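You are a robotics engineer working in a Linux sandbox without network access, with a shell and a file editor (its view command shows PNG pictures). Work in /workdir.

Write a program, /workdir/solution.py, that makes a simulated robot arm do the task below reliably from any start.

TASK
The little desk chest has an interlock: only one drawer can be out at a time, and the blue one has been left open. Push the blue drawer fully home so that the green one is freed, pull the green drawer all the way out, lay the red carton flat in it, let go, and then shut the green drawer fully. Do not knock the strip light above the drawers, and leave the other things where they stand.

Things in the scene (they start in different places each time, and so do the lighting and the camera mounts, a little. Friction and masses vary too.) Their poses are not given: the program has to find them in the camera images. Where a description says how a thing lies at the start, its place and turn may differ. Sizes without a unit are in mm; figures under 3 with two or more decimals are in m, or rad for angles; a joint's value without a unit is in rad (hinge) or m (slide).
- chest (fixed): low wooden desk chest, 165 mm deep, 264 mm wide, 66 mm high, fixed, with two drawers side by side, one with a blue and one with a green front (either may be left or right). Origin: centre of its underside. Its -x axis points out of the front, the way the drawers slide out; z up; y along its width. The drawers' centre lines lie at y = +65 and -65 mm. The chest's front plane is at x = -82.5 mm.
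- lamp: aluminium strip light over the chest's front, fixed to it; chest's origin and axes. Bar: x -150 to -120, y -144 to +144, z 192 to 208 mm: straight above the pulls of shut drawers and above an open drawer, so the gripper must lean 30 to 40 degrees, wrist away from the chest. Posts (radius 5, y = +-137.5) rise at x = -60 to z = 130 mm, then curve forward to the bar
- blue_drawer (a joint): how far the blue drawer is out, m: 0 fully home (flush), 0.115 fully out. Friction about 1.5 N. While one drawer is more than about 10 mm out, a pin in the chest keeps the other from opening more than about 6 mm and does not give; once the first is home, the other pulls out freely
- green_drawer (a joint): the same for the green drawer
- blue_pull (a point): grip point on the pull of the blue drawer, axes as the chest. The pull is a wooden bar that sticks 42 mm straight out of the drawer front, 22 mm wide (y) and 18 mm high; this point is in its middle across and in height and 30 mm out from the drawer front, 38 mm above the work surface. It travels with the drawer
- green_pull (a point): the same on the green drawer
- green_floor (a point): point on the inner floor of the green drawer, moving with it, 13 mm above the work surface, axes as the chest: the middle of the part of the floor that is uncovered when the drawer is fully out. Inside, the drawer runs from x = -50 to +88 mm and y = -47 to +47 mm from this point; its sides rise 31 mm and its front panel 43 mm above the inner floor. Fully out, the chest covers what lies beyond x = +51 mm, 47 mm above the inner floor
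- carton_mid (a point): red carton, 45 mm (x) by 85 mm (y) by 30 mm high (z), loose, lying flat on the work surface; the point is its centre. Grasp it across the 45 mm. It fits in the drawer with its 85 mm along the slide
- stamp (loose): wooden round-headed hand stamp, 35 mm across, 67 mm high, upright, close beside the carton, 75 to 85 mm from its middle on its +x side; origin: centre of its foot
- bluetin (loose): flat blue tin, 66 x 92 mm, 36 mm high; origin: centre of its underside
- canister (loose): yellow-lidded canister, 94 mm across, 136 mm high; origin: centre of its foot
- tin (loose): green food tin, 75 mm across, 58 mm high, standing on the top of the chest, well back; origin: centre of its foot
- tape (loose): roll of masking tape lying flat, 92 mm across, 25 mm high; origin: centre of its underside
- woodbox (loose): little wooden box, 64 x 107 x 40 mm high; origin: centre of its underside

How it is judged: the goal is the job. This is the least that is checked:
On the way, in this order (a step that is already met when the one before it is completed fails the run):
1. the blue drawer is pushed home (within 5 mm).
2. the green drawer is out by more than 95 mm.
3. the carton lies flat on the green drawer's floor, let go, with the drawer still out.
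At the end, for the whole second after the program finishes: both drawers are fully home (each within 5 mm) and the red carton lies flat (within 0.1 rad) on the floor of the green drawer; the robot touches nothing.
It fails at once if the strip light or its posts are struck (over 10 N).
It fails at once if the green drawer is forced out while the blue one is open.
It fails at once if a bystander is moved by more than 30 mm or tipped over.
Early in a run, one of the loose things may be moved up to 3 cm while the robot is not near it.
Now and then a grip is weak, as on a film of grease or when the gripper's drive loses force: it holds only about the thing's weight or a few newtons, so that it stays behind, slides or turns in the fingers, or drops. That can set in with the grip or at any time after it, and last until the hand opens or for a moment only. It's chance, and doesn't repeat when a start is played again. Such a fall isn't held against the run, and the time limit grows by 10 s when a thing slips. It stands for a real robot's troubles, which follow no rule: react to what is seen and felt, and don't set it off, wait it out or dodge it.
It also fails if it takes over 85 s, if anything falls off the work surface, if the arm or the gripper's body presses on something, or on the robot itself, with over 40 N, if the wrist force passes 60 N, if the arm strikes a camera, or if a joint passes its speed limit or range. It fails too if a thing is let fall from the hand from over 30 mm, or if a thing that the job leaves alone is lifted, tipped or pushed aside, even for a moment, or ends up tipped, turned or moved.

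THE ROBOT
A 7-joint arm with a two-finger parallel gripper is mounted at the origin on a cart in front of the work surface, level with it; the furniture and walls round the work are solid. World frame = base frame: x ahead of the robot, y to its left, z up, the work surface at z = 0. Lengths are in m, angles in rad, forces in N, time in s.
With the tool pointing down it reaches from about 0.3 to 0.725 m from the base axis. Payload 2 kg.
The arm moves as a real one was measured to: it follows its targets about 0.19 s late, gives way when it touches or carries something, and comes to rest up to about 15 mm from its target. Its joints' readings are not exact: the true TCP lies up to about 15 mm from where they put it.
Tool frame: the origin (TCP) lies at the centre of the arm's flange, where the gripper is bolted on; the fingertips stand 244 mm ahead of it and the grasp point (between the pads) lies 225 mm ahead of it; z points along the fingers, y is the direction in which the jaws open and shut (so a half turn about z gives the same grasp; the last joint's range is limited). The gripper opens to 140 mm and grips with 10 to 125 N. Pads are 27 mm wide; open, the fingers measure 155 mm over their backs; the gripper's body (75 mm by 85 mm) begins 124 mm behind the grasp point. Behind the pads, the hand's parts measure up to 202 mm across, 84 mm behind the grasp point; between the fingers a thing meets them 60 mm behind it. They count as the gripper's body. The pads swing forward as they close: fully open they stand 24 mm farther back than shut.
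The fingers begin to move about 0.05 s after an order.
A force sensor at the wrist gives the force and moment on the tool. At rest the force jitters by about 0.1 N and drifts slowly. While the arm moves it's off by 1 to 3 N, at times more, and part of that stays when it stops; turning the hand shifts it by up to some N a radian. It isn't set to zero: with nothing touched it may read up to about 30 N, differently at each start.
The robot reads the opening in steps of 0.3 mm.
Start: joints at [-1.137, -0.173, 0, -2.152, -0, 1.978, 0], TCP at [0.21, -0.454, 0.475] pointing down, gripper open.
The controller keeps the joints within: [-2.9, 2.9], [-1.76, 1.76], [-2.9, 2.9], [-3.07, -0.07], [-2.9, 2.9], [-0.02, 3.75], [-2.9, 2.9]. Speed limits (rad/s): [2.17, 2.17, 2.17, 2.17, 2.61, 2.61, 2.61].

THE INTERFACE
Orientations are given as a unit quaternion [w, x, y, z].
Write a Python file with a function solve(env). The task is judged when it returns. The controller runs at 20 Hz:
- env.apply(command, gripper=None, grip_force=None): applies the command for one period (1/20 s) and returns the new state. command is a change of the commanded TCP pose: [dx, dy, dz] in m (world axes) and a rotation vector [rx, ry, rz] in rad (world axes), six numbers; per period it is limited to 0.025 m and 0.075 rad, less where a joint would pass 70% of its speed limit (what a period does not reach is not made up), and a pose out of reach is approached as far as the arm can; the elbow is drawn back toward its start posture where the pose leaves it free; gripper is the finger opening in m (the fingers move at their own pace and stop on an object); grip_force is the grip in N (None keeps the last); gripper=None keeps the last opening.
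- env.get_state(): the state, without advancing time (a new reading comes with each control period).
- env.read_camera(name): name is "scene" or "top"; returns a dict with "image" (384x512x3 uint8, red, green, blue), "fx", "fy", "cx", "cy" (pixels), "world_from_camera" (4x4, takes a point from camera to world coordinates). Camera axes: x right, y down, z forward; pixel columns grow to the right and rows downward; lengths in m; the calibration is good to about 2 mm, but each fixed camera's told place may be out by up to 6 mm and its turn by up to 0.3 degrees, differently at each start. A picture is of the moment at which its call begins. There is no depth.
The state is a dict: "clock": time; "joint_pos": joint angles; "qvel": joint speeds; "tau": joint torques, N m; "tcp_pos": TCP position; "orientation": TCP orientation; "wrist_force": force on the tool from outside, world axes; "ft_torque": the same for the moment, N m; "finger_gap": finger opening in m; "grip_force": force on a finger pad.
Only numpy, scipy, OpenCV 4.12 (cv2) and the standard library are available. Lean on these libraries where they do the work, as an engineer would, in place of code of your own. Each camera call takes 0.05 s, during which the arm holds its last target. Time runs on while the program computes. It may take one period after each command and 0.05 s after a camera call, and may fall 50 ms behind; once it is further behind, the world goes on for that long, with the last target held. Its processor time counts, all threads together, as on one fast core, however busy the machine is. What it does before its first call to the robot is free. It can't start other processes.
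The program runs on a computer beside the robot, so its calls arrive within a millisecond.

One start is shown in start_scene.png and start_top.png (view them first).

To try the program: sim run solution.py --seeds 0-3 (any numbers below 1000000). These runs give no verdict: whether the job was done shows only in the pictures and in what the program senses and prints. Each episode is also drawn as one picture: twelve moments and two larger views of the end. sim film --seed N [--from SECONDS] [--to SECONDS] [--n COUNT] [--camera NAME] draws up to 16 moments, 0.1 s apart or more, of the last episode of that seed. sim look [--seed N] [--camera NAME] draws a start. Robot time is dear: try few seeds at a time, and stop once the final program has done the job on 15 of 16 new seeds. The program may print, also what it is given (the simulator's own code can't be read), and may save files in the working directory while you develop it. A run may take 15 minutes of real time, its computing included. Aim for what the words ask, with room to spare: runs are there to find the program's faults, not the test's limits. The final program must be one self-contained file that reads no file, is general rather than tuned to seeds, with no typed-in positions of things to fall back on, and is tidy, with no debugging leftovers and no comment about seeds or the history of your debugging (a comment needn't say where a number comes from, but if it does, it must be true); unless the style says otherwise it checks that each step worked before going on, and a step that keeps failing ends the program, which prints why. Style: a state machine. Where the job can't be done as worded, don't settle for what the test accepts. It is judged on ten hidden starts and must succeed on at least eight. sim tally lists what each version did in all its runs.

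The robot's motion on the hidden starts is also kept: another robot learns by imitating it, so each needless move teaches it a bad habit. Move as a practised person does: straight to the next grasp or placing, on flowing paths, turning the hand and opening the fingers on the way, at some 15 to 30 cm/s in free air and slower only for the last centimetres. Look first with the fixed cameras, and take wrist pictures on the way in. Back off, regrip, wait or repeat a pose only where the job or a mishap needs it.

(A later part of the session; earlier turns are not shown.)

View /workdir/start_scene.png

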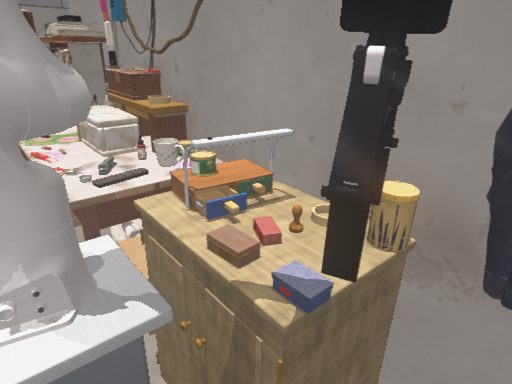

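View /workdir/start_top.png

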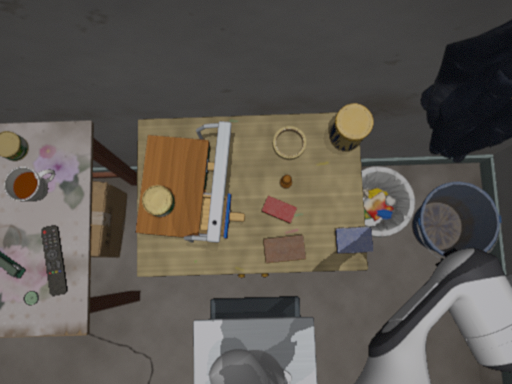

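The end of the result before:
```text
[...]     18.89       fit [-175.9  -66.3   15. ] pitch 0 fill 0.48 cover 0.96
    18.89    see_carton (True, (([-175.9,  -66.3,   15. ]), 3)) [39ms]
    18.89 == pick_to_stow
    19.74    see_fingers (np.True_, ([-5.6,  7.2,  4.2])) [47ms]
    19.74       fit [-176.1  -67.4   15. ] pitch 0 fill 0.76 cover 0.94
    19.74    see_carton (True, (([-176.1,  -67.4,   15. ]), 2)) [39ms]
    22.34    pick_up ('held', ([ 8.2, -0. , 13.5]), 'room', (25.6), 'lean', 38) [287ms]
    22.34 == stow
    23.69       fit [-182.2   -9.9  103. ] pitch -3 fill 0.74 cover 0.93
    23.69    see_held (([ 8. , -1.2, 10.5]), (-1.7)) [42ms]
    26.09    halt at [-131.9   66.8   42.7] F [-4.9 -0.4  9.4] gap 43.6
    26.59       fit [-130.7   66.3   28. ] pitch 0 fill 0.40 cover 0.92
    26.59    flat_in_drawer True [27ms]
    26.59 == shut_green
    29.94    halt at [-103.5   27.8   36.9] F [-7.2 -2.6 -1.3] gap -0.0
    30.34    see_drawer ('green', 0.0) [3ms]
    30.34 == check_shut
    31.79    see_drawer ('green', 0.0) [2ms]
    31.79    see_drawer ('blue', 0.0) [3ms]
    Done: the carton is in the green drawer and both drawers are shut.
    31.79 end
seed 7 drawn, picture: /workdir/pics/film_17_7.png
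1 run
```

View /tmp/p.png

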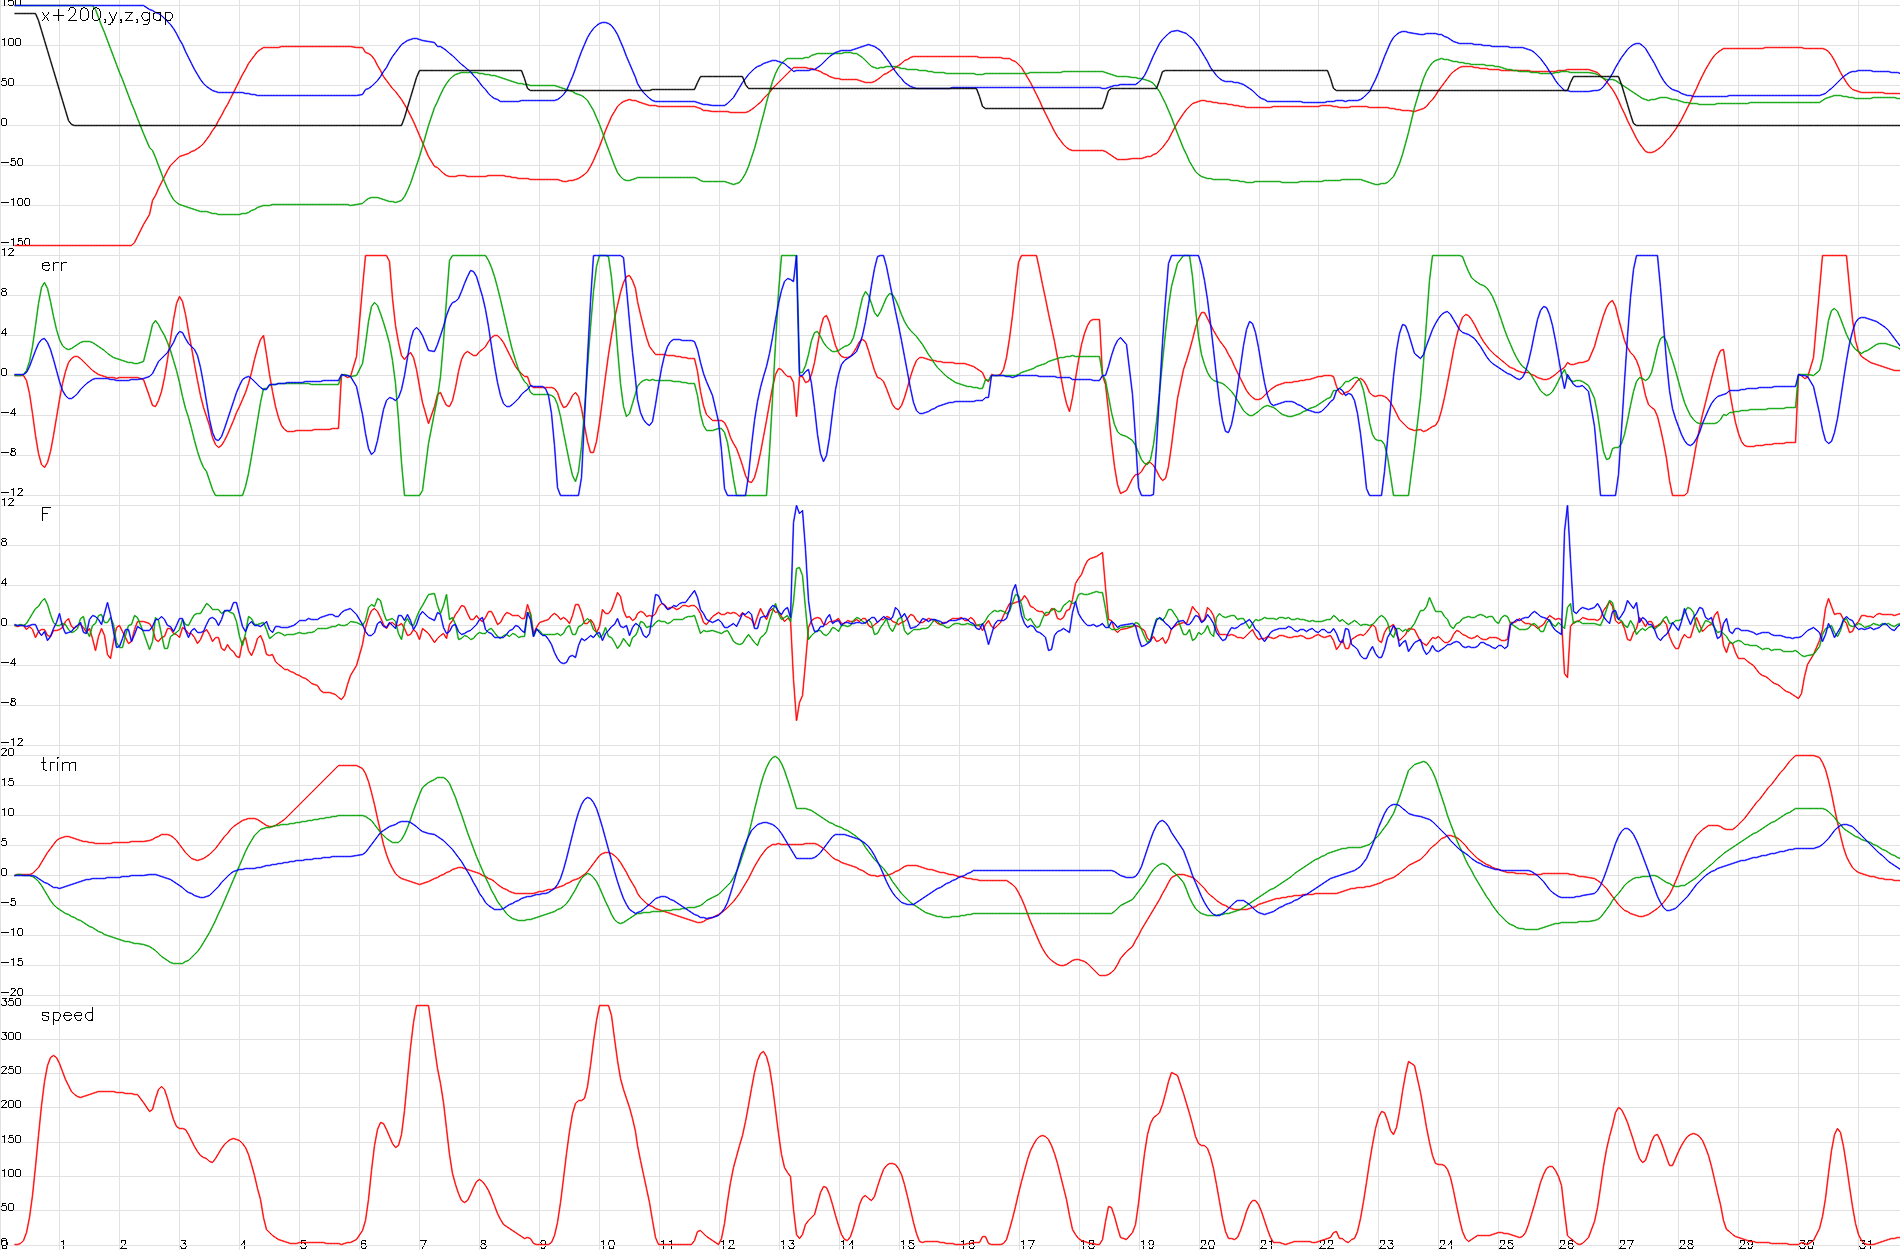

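```bash
cd /workdir; cat > ident.py <<'E'
import pickle,numpy as np,cv2
from scipy.spatial.transform import Rotation as Ro
from scipy.optimize import least_squares
np.set_printoptions(precision=3,suppress=True,linewidth=200)
DH=[(0,.333,0),(0,0,-1),(0,.316,1),(.0825,0,1),(-.0825,.384,-1),(0,0,1),(.088,.107,1)]
def fk(q):
    p=np.zeros(3);R=np.eye(3);P=[];Z=[]
    for (a,d,s),t in zip(DH,q):
        p=p+a*R[:,0]
        R=R@np.array([[1,0,0],[0,1-abs(s),-s],[0,s,1-abs(s)]])@np.array([[np.cos(t),-np.sin(t),0],[np.sin(t),np.cos(t),0],[0,0,1]])
        p=p+d*R[:,2];P.append(p);Z.append(R[:,2])
    Z=np.array(Z);return p,R,np.vstack([np.cross(Z,p-np.array(P)).T,Z.T])
def load(n):
    L=pickle.load(open(f'd/r{n}.pkl','rb'))['log']
    t=np.array([l['t'] for l in L]);q=np.array([l['s']['joint_pos'] for l in L]);qd=np.array([l['s']['qvel'] for l in L]);qc=[];J=[]
    for l in L:
        x=l['s']['joint_pos'].copy()
        for _ in range(3):
            p,R,j=fk(x);x+=np.linalg.pinv(j)@np.r_[l['sent'][0]-p,Ro.from_matrix(l['sent'][1]@R.T).as_rotvec()]
        qc.append(x);J.append(j)
    return L,t,q,qd,np.array(qc),np.array(J)
if __name__=='__main__':
    L,t,q,qd,qc,J=load(7)
    print(fk(q[100])[0]-L[100]['s']['tcp_pos'])
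    im=np.full((7*240,1900,3),255,np.uint8);m=t<17
    for j in range(7):
        cv2.line(im,(0,j*240+120),(1900,j*240+120),(200,)*3)
        for y,c in((qc[:,j]-q[:,j],(0,0,255)),(qd[:,j]*.19,(255,0,0)),(qc[:,j]-q[:,j]-qd[:,j]*.15,(0,160,0))):
            cv2.polylines(im,[np.c_[t[m]/17*1900,j*240+120-y[m]*1200].astype(np.int32)],False,c,1,cv2.LINE_AA)
    cv2.imwrite('/tmp/p.png',im)
    qdd=np.gradient(qd,t,axis=0);F=np.array([np.linalg.norm(l['F']) for l in L])
    for d in(0,1,2):
      print('delay',d)
      for j in range(7):
        e=np.roll(qc,d,0)[:,j]-q[:,j];ok=(abs(qd[:,j])>.03)&(F<4)&(t>.5)
        A=np.c_[qd[:,j],qdd[:,j],np.sign(qd[:,j]),np.ones(len(t))][ok];c=np.linalg.lstsq(A,e[ok],rcond=None)[0]
        print(j,c*[1,1,1000,1000],'res mrad',1000*np.std(A@c-e[ok]).round(4))
E
python3 ident.py
```

View /tmp/p.png

```text
[-0.  0. -0.]
delay 0
0 [ 0.149  0.018  3.23  -3.974] res mrad 6.8
1 [ 0.245  0.03  12.43  -6.125] res mrad 11.2
2 [0.156 0.006 3.182 4.536] res mrad 6.8999999999999995
3 [ 0.239  0.022 20.599 -5.513] res mrad 13.899999999999999
4 [ 0.193  0.012 14.693  1.34 ] res mrad 7.5
5 [ 0.194  0.011 17.502 -1.62 ] res mrad 11.299999999999999
6 [ 0.191  0.014 14.498  1.154] res mrad 5.8
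delay 1
0 [ 0.107  0.014  2.867 -4.485] res mrad 6.4
1 [ 0.203  0.019 12.105 -6.586] res mrad 8.3
2 [0.106 0.    3.248 4.663] res mrad 6.8999999999999995
3 [ 0.197  0.012 18.521 -5.215] res mrad 13.0
4 [ 0.143  0.007 15.238  0.785] res mrad 7.1000000000000005
5 [ 0.154  0.006 16.811 -1.967] res mrad 9.9
6 [ 0.139  0.008 15.694  1.421] res mrad 5.5
delay 2
0 [ 0.063  0.011  2.581 -4.929] res mrad 6.6
1 [ 0.157  0.01  11.988 -6.747] res mrad 7.8
2 [ 0.052 -0.004  3.371  4.811] res mrad 7.1000000000000005
3 [ 0.149  0.003 17.514 -5.136] res mrad 13.899999999999999
4 [ 0.092  0.002 15.626  0.422] res mrad 7.1000000000000005
5 [ 0.111  0.001 15.874 -1.957] res mrad 9.4
6 [ 0.087  0.003 16.249  1.6  ] res mrad 6.1000000000000005
```

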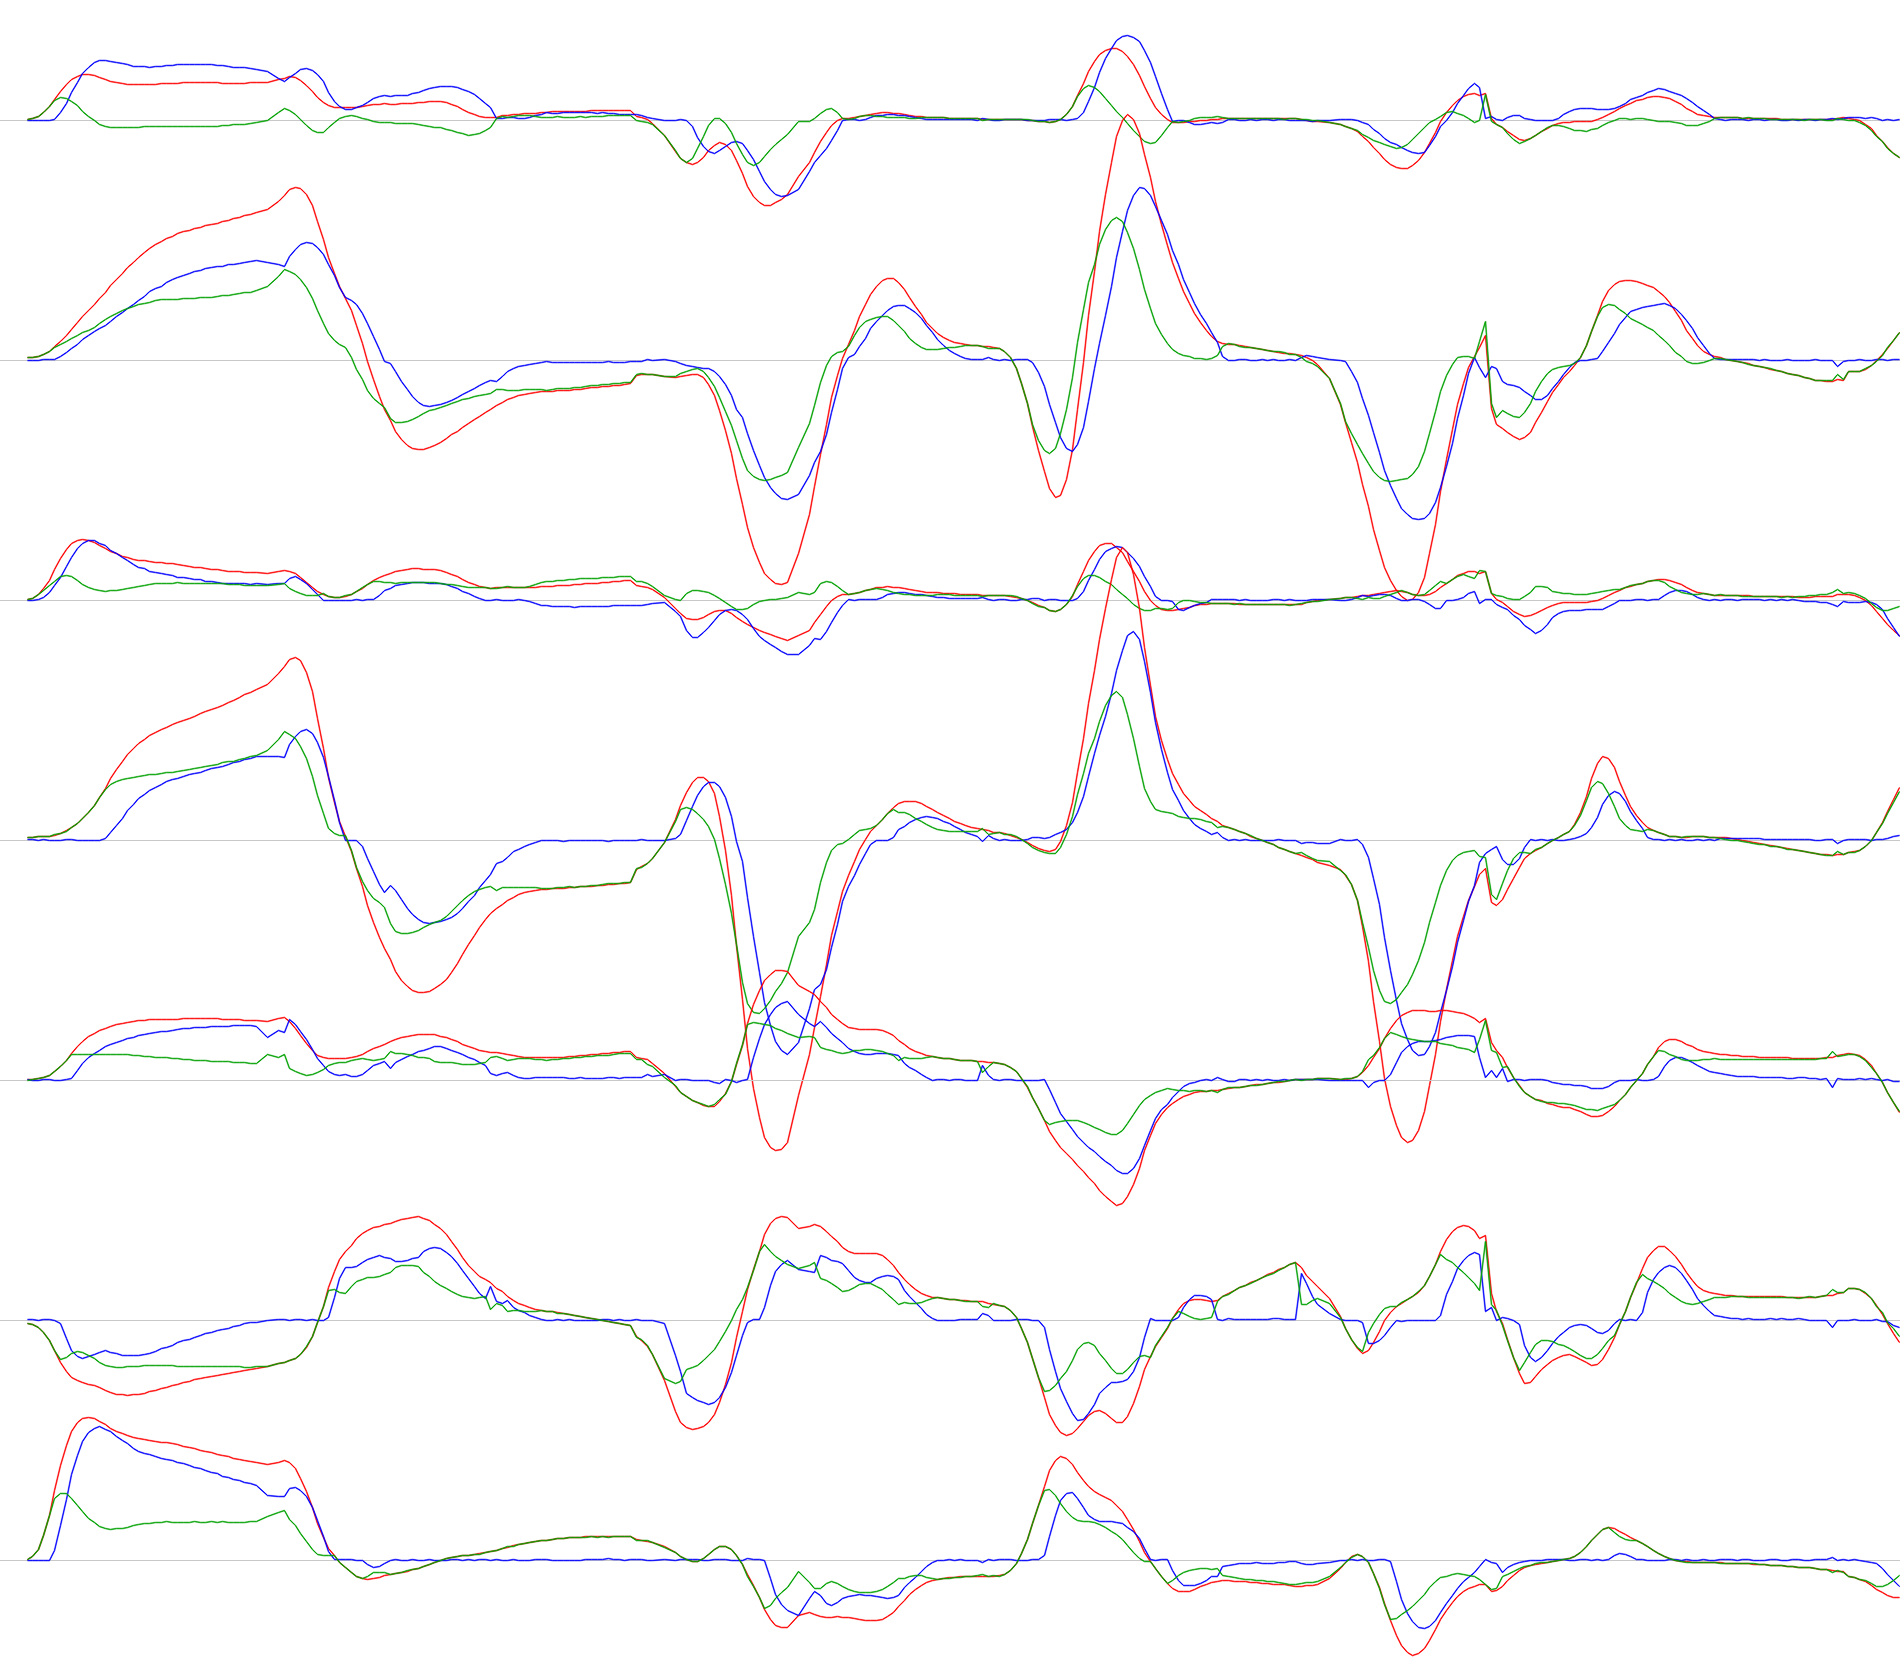

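```bash
cd /workdir; cat > ident2.py <<'E'
from ident import *
L,t,q,qd,qc,J=load(7)
qdd=np.gradient(qd,t,axis=0);F=np.array([np.linalg.norm(l['F']) for l in L])
def togp(J,L):
    out=[]
    for j,l in zip(J,L):
        z=Ro.from_quat(l['s']['orientation'],scalar_first=True).as_matrix()[:,2]*.225
        out.append(np.vstack([j[:3]+np.cross(j[3:].T,z).T,j[3:]*.15]))
    return np.array(out)
G=togp(J,L);ok=(F<4)&(t>.5)&(abs(qd[:,[1,3]]).min(1)>.02)
print(ok.sum())
for d in(0,1,2):
    e=np.einsum('nij,nj->ni',G,np.roll(qc,d,0)-q)
    def diag(x): return np.einsum('nij,nj->ni',G,x[:7]*qd+x[7:14]*qdd+x[14:21]*np.tanh(qd/.015))-e
    x0=np.r_[[.15]*7,[.01]*7,[.015]*7]
    s=least_squares(lambda x:np.r_[diag(x)[ok].ravel(),.05*(x-x0)],x0,loss='soft_l1',f_scale=.003)
    print(d,'diag',s.x.reshape(3,7),1000*diag(s.x)[ok].std(0),1000*(e-.19*np.einsum('nij,nj->ni',G,qd))[ok].std(0))
    def st(x):
        x=np.exp(x);Kx=np.repeat(x[28:30],3);Dx=np.repeat(x[30:32],3)
        K=np.diag(x[:7])+np.einsum('nij,i,nik->njk',J,Kx,J);D=np.diag(x[7:14])+np.einsum('nij,i,nik->njk',J,Dx,J)
        Jl=J[:,:3];tau=np.einsum('nij,nj->ni',D,qd)+x[14:21]*qdd+x[21:28]*np.tanh(qd/.015)+x[32]*np.einsum('nij,nik,nk->nj',Jl,Jl,qdd)
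        return np.einsum('nij,nj->ni',G,np.linalg.solve(K,tau[...,None])[...,0])-e
    x0=np.log(np.r_[40,30,50,25,35,25,10,4,6,5,5,3,2,1,.5,.5,.5,.3,.1,.1,.1,1,1,1,1,.5,.5,.3,400,15,37,2,4])
    s=least_squares(lambda x:np.r_[st(x)[ok].ravel(),.003*(x-x0)],x0,loss='soft_l1',f_scale=.003)
    print(d,'struct',np.exp(s.x[:28]).reshape(4,7),np.exp(s.x[28:]),1000*st(s.x)[ok].std(0))
E
python3 ident2.py
```

```text
299
0 diag [[0.129 0.215 0.184 0.203 0.189 0.226 0.186]
 [0.012 0.023 0.02  0.018 0.012 0.014 0.015]
 [0.008 0.001 0.002 0.009 0.015 0.003 0.013]] [5.973 3.695 4.148 1.643 2.124 1.611] [10.1    6.874  7.185  2.036  2.835  2.179]
0 struct [[55.356 17.578 98.371 13.208 15.54  15.77  15.002]
 [ 6.477  4.55  19.051  3.298  2.223  2.661  2.904]
 [ 0.418  0.628  1.929  0.155  0.191  0.127  0.185]
 [ 1.135  0.575  0.709  0.597  0.457  0.354  0.399]] [176.077  13.567  25.495   2.998   3.654] [3.923 3.768 2.499 1.503 1.626 1.456]
1 diag [[0.084 0.173 0.144 0.161 0.133 0.183 0.146]
 [0.009 0.017 0.01  0.012 0.007 0.009 0.009]
 [0.007 0.001 0.002 0.009 0.015 0.003 0.013]] [5.406 3.266 3.53  1.451 1.921 1.558] [7.784 7.499 6.095 1.568 2.713 1.908]
1 struct [[ 54.413  41.192 139.462  16.143  19.664  15.035  19.803]
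 [  3.174   8.819  21.865   3.425   1.35    1.612   2.936]
 [  0.242   0.795   0.336   0.055   0.102   0.058   0.111]
 [  1.145   1.051   0.884   0.731   0.686   0.422   0.58 ]] [253.407  22.938  26.942   4.125   4.072] [3.594 3.233 2.007 1.277 1.515 1.229]
2 diag [[0.038 0.131 0.098 0.117 0.079 0.14  0.102]
 [0.007 0.012 0.002 0.007 0.002 0.005 0.003]
 [0.007 0.001 0.002 0.009 0.016 0.003 0.012]] [5.337 3.274 3.289 1.334 1.804 1.587] [ 9.511 10.968  6.889  1.378  2.617  2.811]
2 struct [[ 84.338  67.493 195.915  21.616  27.132  11.823  25.553]
 [  2.181  11.498  19.519   3.434   0.559   0.65    2.642]
 [  0.292   0.592   0.197   0.032   0.06    0.038   0.08 ]
 [  1.38    1.543   0.796   0.938   0.998   0.411   0.754]] [329.946  36.189  21.18    4.807   3.453] [3.931 3.175 1.966 1.132 1.466 1.254]
```

```bash
cd /workdir; cat > surr.py <<'E'
from ident import *
MASS=[4.97,.647,3.228,3.588,1.226,1.667,2.1];COM=np.array([(.004,.002,-.048),(-.003,-.029,.003),(.0275,.039,-.0665),(-.053,.104,.027),(-.012,.041,-.038),(.06,-.014,-.0105),(.003,0,.04)]);INE=[.01,.02,.025,.025,.025,.004,.012]
Q0=np.array([-1.137,-.173,0,-2.152,0,1.978,0])
def mass(q):
    p=np.zeros(3);R=np.eye(3);P=[];Z=[];M=np.zeros((7,7))
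    for i,((a,d,s),t) in enumerate(zip(DH,q)):
        p=p+a*R[:,0]
        R=R@np.array([[1,0,0],[0,1-abs(s),-s],[0,s,1-abs(s)]])@np.array([[np.cos(t),-np.sin(t),0],[np.sin(t),np.cos(t),0],[0,0,1]])
        p=p+d*R[:,2];P.append(p);Z.append(R[:,2]);z=np.array(Z);v=np.cross(z,p+R@COM[i]-np.array(P))
        M[:i+1,:i+1]+=MASS[i]*v@v.T+INE[i]*z@z.T
    return M
def ik(qc,p,R,k):
    for i in range(3):
        a,b,j=fk(qc);ji=np.linalg.pinv(j)
        qc=qc+ji@np.r_[p-a,Ro.from_matrix(R@b.T).as_rotvec()]+(i==0)*k*(np.eye(7)-ji@j)@(Q0-qc)
    return qc
def substeps(x,q,v,u,qc,J,M,F=None,n=5):
    # x (B,P) params
    h=.05/n;I=np.eye(7);d=lambda a:a[:,:,None]*I
    K=d(x[:,:7])+np.einsum('ij,bi,ik->bjk',J,np.repeat(x[:,21:23],3,1),J);D=d(x[:,7:14])+np.einsum('ij,bi,ik->bjk',J,np.repeat(x[:,23:25],3,1),J)
    Mm=M+d(np.repeat(x[:,25:27],[4,3],1));A=Mm/h+D
    for _ in range(n):
        a=1-np.exp(-h/x[:,27:28]);u=u+a[None]*(np.stack([np.broadcast_to(qc,q.shape),u[0]])-u)
        b=(K@(u[1]-q)[...,None]+Mm@v[...,None]/h)[...,0]+(0 if F is None else F);w=v
        for it in range(4): w=np.linalg.solve(A+d(x[:,14:21]/(np.abs(w)+.002)),b[...,None])[...,0]
        v=w;q=q+h*v
    return q,v,u
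if __name__=='__main__':
    import sys
    data=[]
    for n in sys.argv[1:]:
        L,t,q,qd,_,J=load(n);best=None
        for k in(.01,.02,.03,.05,.08,.12,.2):
            qc=[Q0]
            for l in L: qc.append(ik(qc[-1],*l['sent'],k))
            qc=np.array(qc[1:]);e=np.std((qc-q)[np.abs(qd).max(1)<.05][:,[0,2]]);print(k,e)
            if best is None or e<best[0]:best=(e,qc,k)
        F=np.array([np.linalg.norm(l['F']) for l in L]);bad=F>4.5
        bad|=np.array([(l['gap']<.024 and l['gap']>.018) or (l['gap']<.05 and l['gap']>.04 and l['hand'][2]<.05) or (l['gap']<.01 and l['hand'][2]<.045) for l in L])
        G=np.array([np.vstack([j[:3]+np.cross(j[3:].T,fk(a)[1][:,2]*.225).T,j[3:]*.15]) for j,a in zip(J,q)])
        data.append((t,q,qd,best[1],J,np.array([mass(a) for a in q]),G,bad))
    def sim(X):
        X=np.exp(X);B=len(X);out=[]
        for t,q,qd,qc,J,M,G,bad in data:
            for i in range(1,len(t)):
                if i==1 or bad[i]:
                    a=np.tile(q[i],(B,1));v=np.tile(qd[i],(B,1));u=np.tile(qc[i],(2,B,1));continue
                for r in range(max(1,round((t[i]-t[i-1])/.05))-1): a,v,u=substeps(X,a,v,u,qc[i-1],J[i],M[i])
                a,v,u=substeps(X,a,v,u,qc[i],J[i],M[i]);out.append(np.c_[(a-q[i])@G[i].T,.05*(a-q[i])])
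        return np.concatenate(out,1)
    x0=np.log(np.r_[40,30,50,25,35,25,10,4,6,5,5,3,2,1,1,1,1,1,.5,.5,.3,400,15,37,2,.2,.1,.02])
    f=lambda x:np.r_[sim(x[None])[0],.004*(x-x0)]
    def jac(x):
        r=sim(np.vstack([x,x+.01*np.eye(len(x))]));return np.vstack([(r[1:]-r[0]).T/.01,.004*np.eye(len(x))])
    s=least_squares(f,x0,jac,loss='soft_l1',f_scale=.002,max_nfev=25)
    x=np.exp(s.x);print(x[:21].reshape(3,7),x[21:],1000*sim(x0[None]).reshape(-1,13).std(0),1000*sim(s.x[None]).reshape(-1,13).std(0));np.save('d/par.npy',x)
E
time OPENBLAS_NUM_THREADS=1 python3 surr.py 7
```

```text
0.01 0.21070375589153284
0.02 0.20889166415030022
0.03 0.20903281417789135
0.05 0.20948713568246125
0.08 0.209792533423614
0.12 0.20990001529561525
0.2 0.20991363990528952
[[ 0.088 36.056  0.254 17.557  0.076 12.393  0.465]
 [ 0.332 11.19   2.701  5.002  0.024  0.199  0.239]
 [ 0.483  0.828  0.175  0.551  0.314  0.719  0.139]] [451.939  22.319  65.132   3.821   0.515   0.01    0.03 ] [6.793 5.995 5.343 1.733 1.76  1.983 4.098 1.126 3.909 1.023 2.152 1.006 1.178] [2.198 1.778 3.713 1.018 1.062 1.223 1.214 0.286 1.26  0.346 0.578 0.394 0.376]

real	0m45.289s
user	0m44.890s
sys	0m0.308s
```

```bash
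cd /workdir; cat > t8.py <<'E'
from surr import *
L,t,q,qd,_,J=load(7)
R={}
for k in(0,.002,.005,.02,.1):
    qc=[Q0]
    for l in L: qc.append(ik(qc[-1],*l['sent'],k))
    R[k]=np.array(qc[1:])
for i in range(0,len(t),20): print(round(t[i],1),q[i],qd[i,[0,2]],np.array([R[k][i,2] for k in R]))
E
python3 t8.py
```

```text
0.2 [-1.137 -0.174  0.    -2.151  0.     1.979 -0.   ] [-0.001 -0.001] [0. 0. 0. 0. 0.]
1.2 [-0.989 -0.077  0.152 -2.123  0.079  1.879  0.349] [0.235 0.144] [0.199 0.199 0.198 0.197 0.192]
2.2 [-0.751  0.296  0.246 -1.836  0.303  1.799  0.755] [0.224 0.069] [0.343 0.34  0.337 0.324 0.291]
3.3 [-0.584  0.72   0.29  -1.546  0.444  1.879  0.937] [0.094 0.002] [0.392 0.386 0.379 0.351 0.315]
4.3 [-0.464  0.597  0.342 -1.832  0.549  2.132  0.934] [ 0.073 -0.001] [0.47  0.461 0.449 0.413 0.391]
5.3 [-0.439  0.568  0.325 -1.866  0.564  2.161  0.934] [ 0.031 -0.026] [0.476 0.463 0.448 0.411 0.398]
6.4 [-0.455  0.551  0.261 -1.8    0.571  2.025  0.936] [-0.135 -0.063] [0.438 0.421 0.402 0.363 0.356]
7.5 [-0.671  0.12   0.103 -2.371  0.778  2.142  0.814] [-0.003 -0.023] [0.335 0.313 0.29  0.257 0.276]
8.5 [-0.662  0.256  0.117 -2.362  0.851  2.26   0.71 ] [0.001 0.007] [0.341 0.319 0.298 0.277 0.298]
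9.5 [-0.662  0.199  0.119 -2.346  0.833  2.218  0.747] [-0.001 -0.001] [0.344 0.321 0.299 0.285 0.299]
10.5 [-0.474  0.511  0.221 -1.849  0.559  1.997  0.87 ] [-0.001 -0.04 ] [0.417 0.396 0.377 0.362 0.346]
11.5 [-0.479  0.595  0.214 -1.822  0.554  2.027  0.825] [-0.001  0.002] [0.411 0.387 0.367 0.346 0.33 ]
12.6 [-0.518  0.368  0.22  -2.047  0.577  2.039  0.788] [-0.143  0.001] [0.462 0.428 0.401 0.375 0.372]
13.6 [-0.51   0.09   0.204 -2.447  0.691  2.12   0.668] [ 0.007 -0.11 ] [0.471 0.434 0.407 0.387 0.398]
14.6 [-0.474  0.082  0.147 -2.381  0.676  2.057  0.673] [0.1 0. ] [0.485 0.448 0.422 0.406 0.413]
15.6 [-0.407  0.206  0.158 -2.375  0.717  2.157  0.673] [-0.002  0.002] [0.505 0.468 0.443 0.43  0.433]
16.6 [-0.404  0.203  0.151 -2.375  0.723  2.158  0.673] [ 0.011 -0.01 ] [0.504 0.464 0.44  0.429 0.431]
17.6 [-0.492  0.284  0.046 -2.237  0.621  2.054  0.597] [-0.154 -0.058] [0.377 0.338 0.315 0.306 0.306]
18.6 [-0.543  0.325  0.05  -2.165  0.591  2.012  0.589] [-0.056  0.021] [0.371 0.331 0.308 0.3   0.299]
19.8 [-0.451  0.378  0.165 -1.916  0.568  1.935  0.813] [0.167 0.068] [0.442 0.404 0.383 0.373 0.363]
20.8 [-0.434  0.571  0.17  -1.799  0.559  1.992  0.832] [0.002 0.   ] [0.421 0.383 0.362 0.346 0.329]
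21.8 [-0.446  0.601  0.186 -1.805  0.559  2.025  0.813] [-0.017  0.017] [0.428 0.387 0.364 0.345 0.334]
22.8 [-0.456  0.562  0.198 -1.827  0.556  2.032  0.809] [-0.017  0.019] [0.447 0.4   0.374 0.353 0.348]
23.9 [-0.542  0.085  0.167 -2.319  0.6    1.954  0.73 ] [0.105 0.039] [0.474 0.416 0.387 0.371 0.39 ]
24.9 [-0.463  0.068  0.166 -2.388  0.668  2.055  0.729] [ 0.039 -0.041] [0.489 0.431 0.404 0.398 0.417]
25.9 [-0.432  0.184  0.143 -2.367  0.701  2.134  0.665] [ 0.017 -0.002] [0.482 0.427 0.403 0.402 0.414]
27.0 [-0.456  0.188  0.078 -2.27   0.658  2.037  0.647] [-0.143 -0.13 ] [0.415 0.358 0.336 0.337 0.344]
28.0 [-0.483  0.376  0.111 -2.125  0.606  2.044  0.66 ] [0.119 0.158] [0.455 0.4   0.38  0.38  0.378]
29.0 [-0.389  0.278  0.194 -2.298  0.735  2.212  0.707] [0.01  0.001] [0.536 0.478 0.457 0.457 0.457]
30.0 [-0.376  0.267  0.186 -2.311  0.744  2.224  0.708] [ 0.02  -0.025] [0.536 0.476 0.457 0.457 0.457]
31.1 [-0.426  0.253  0.102 -2.231  0.667  2.066  0.708] [-0.002 -0.003] [0.46  0.4   0.381 0.381 0.379]
```

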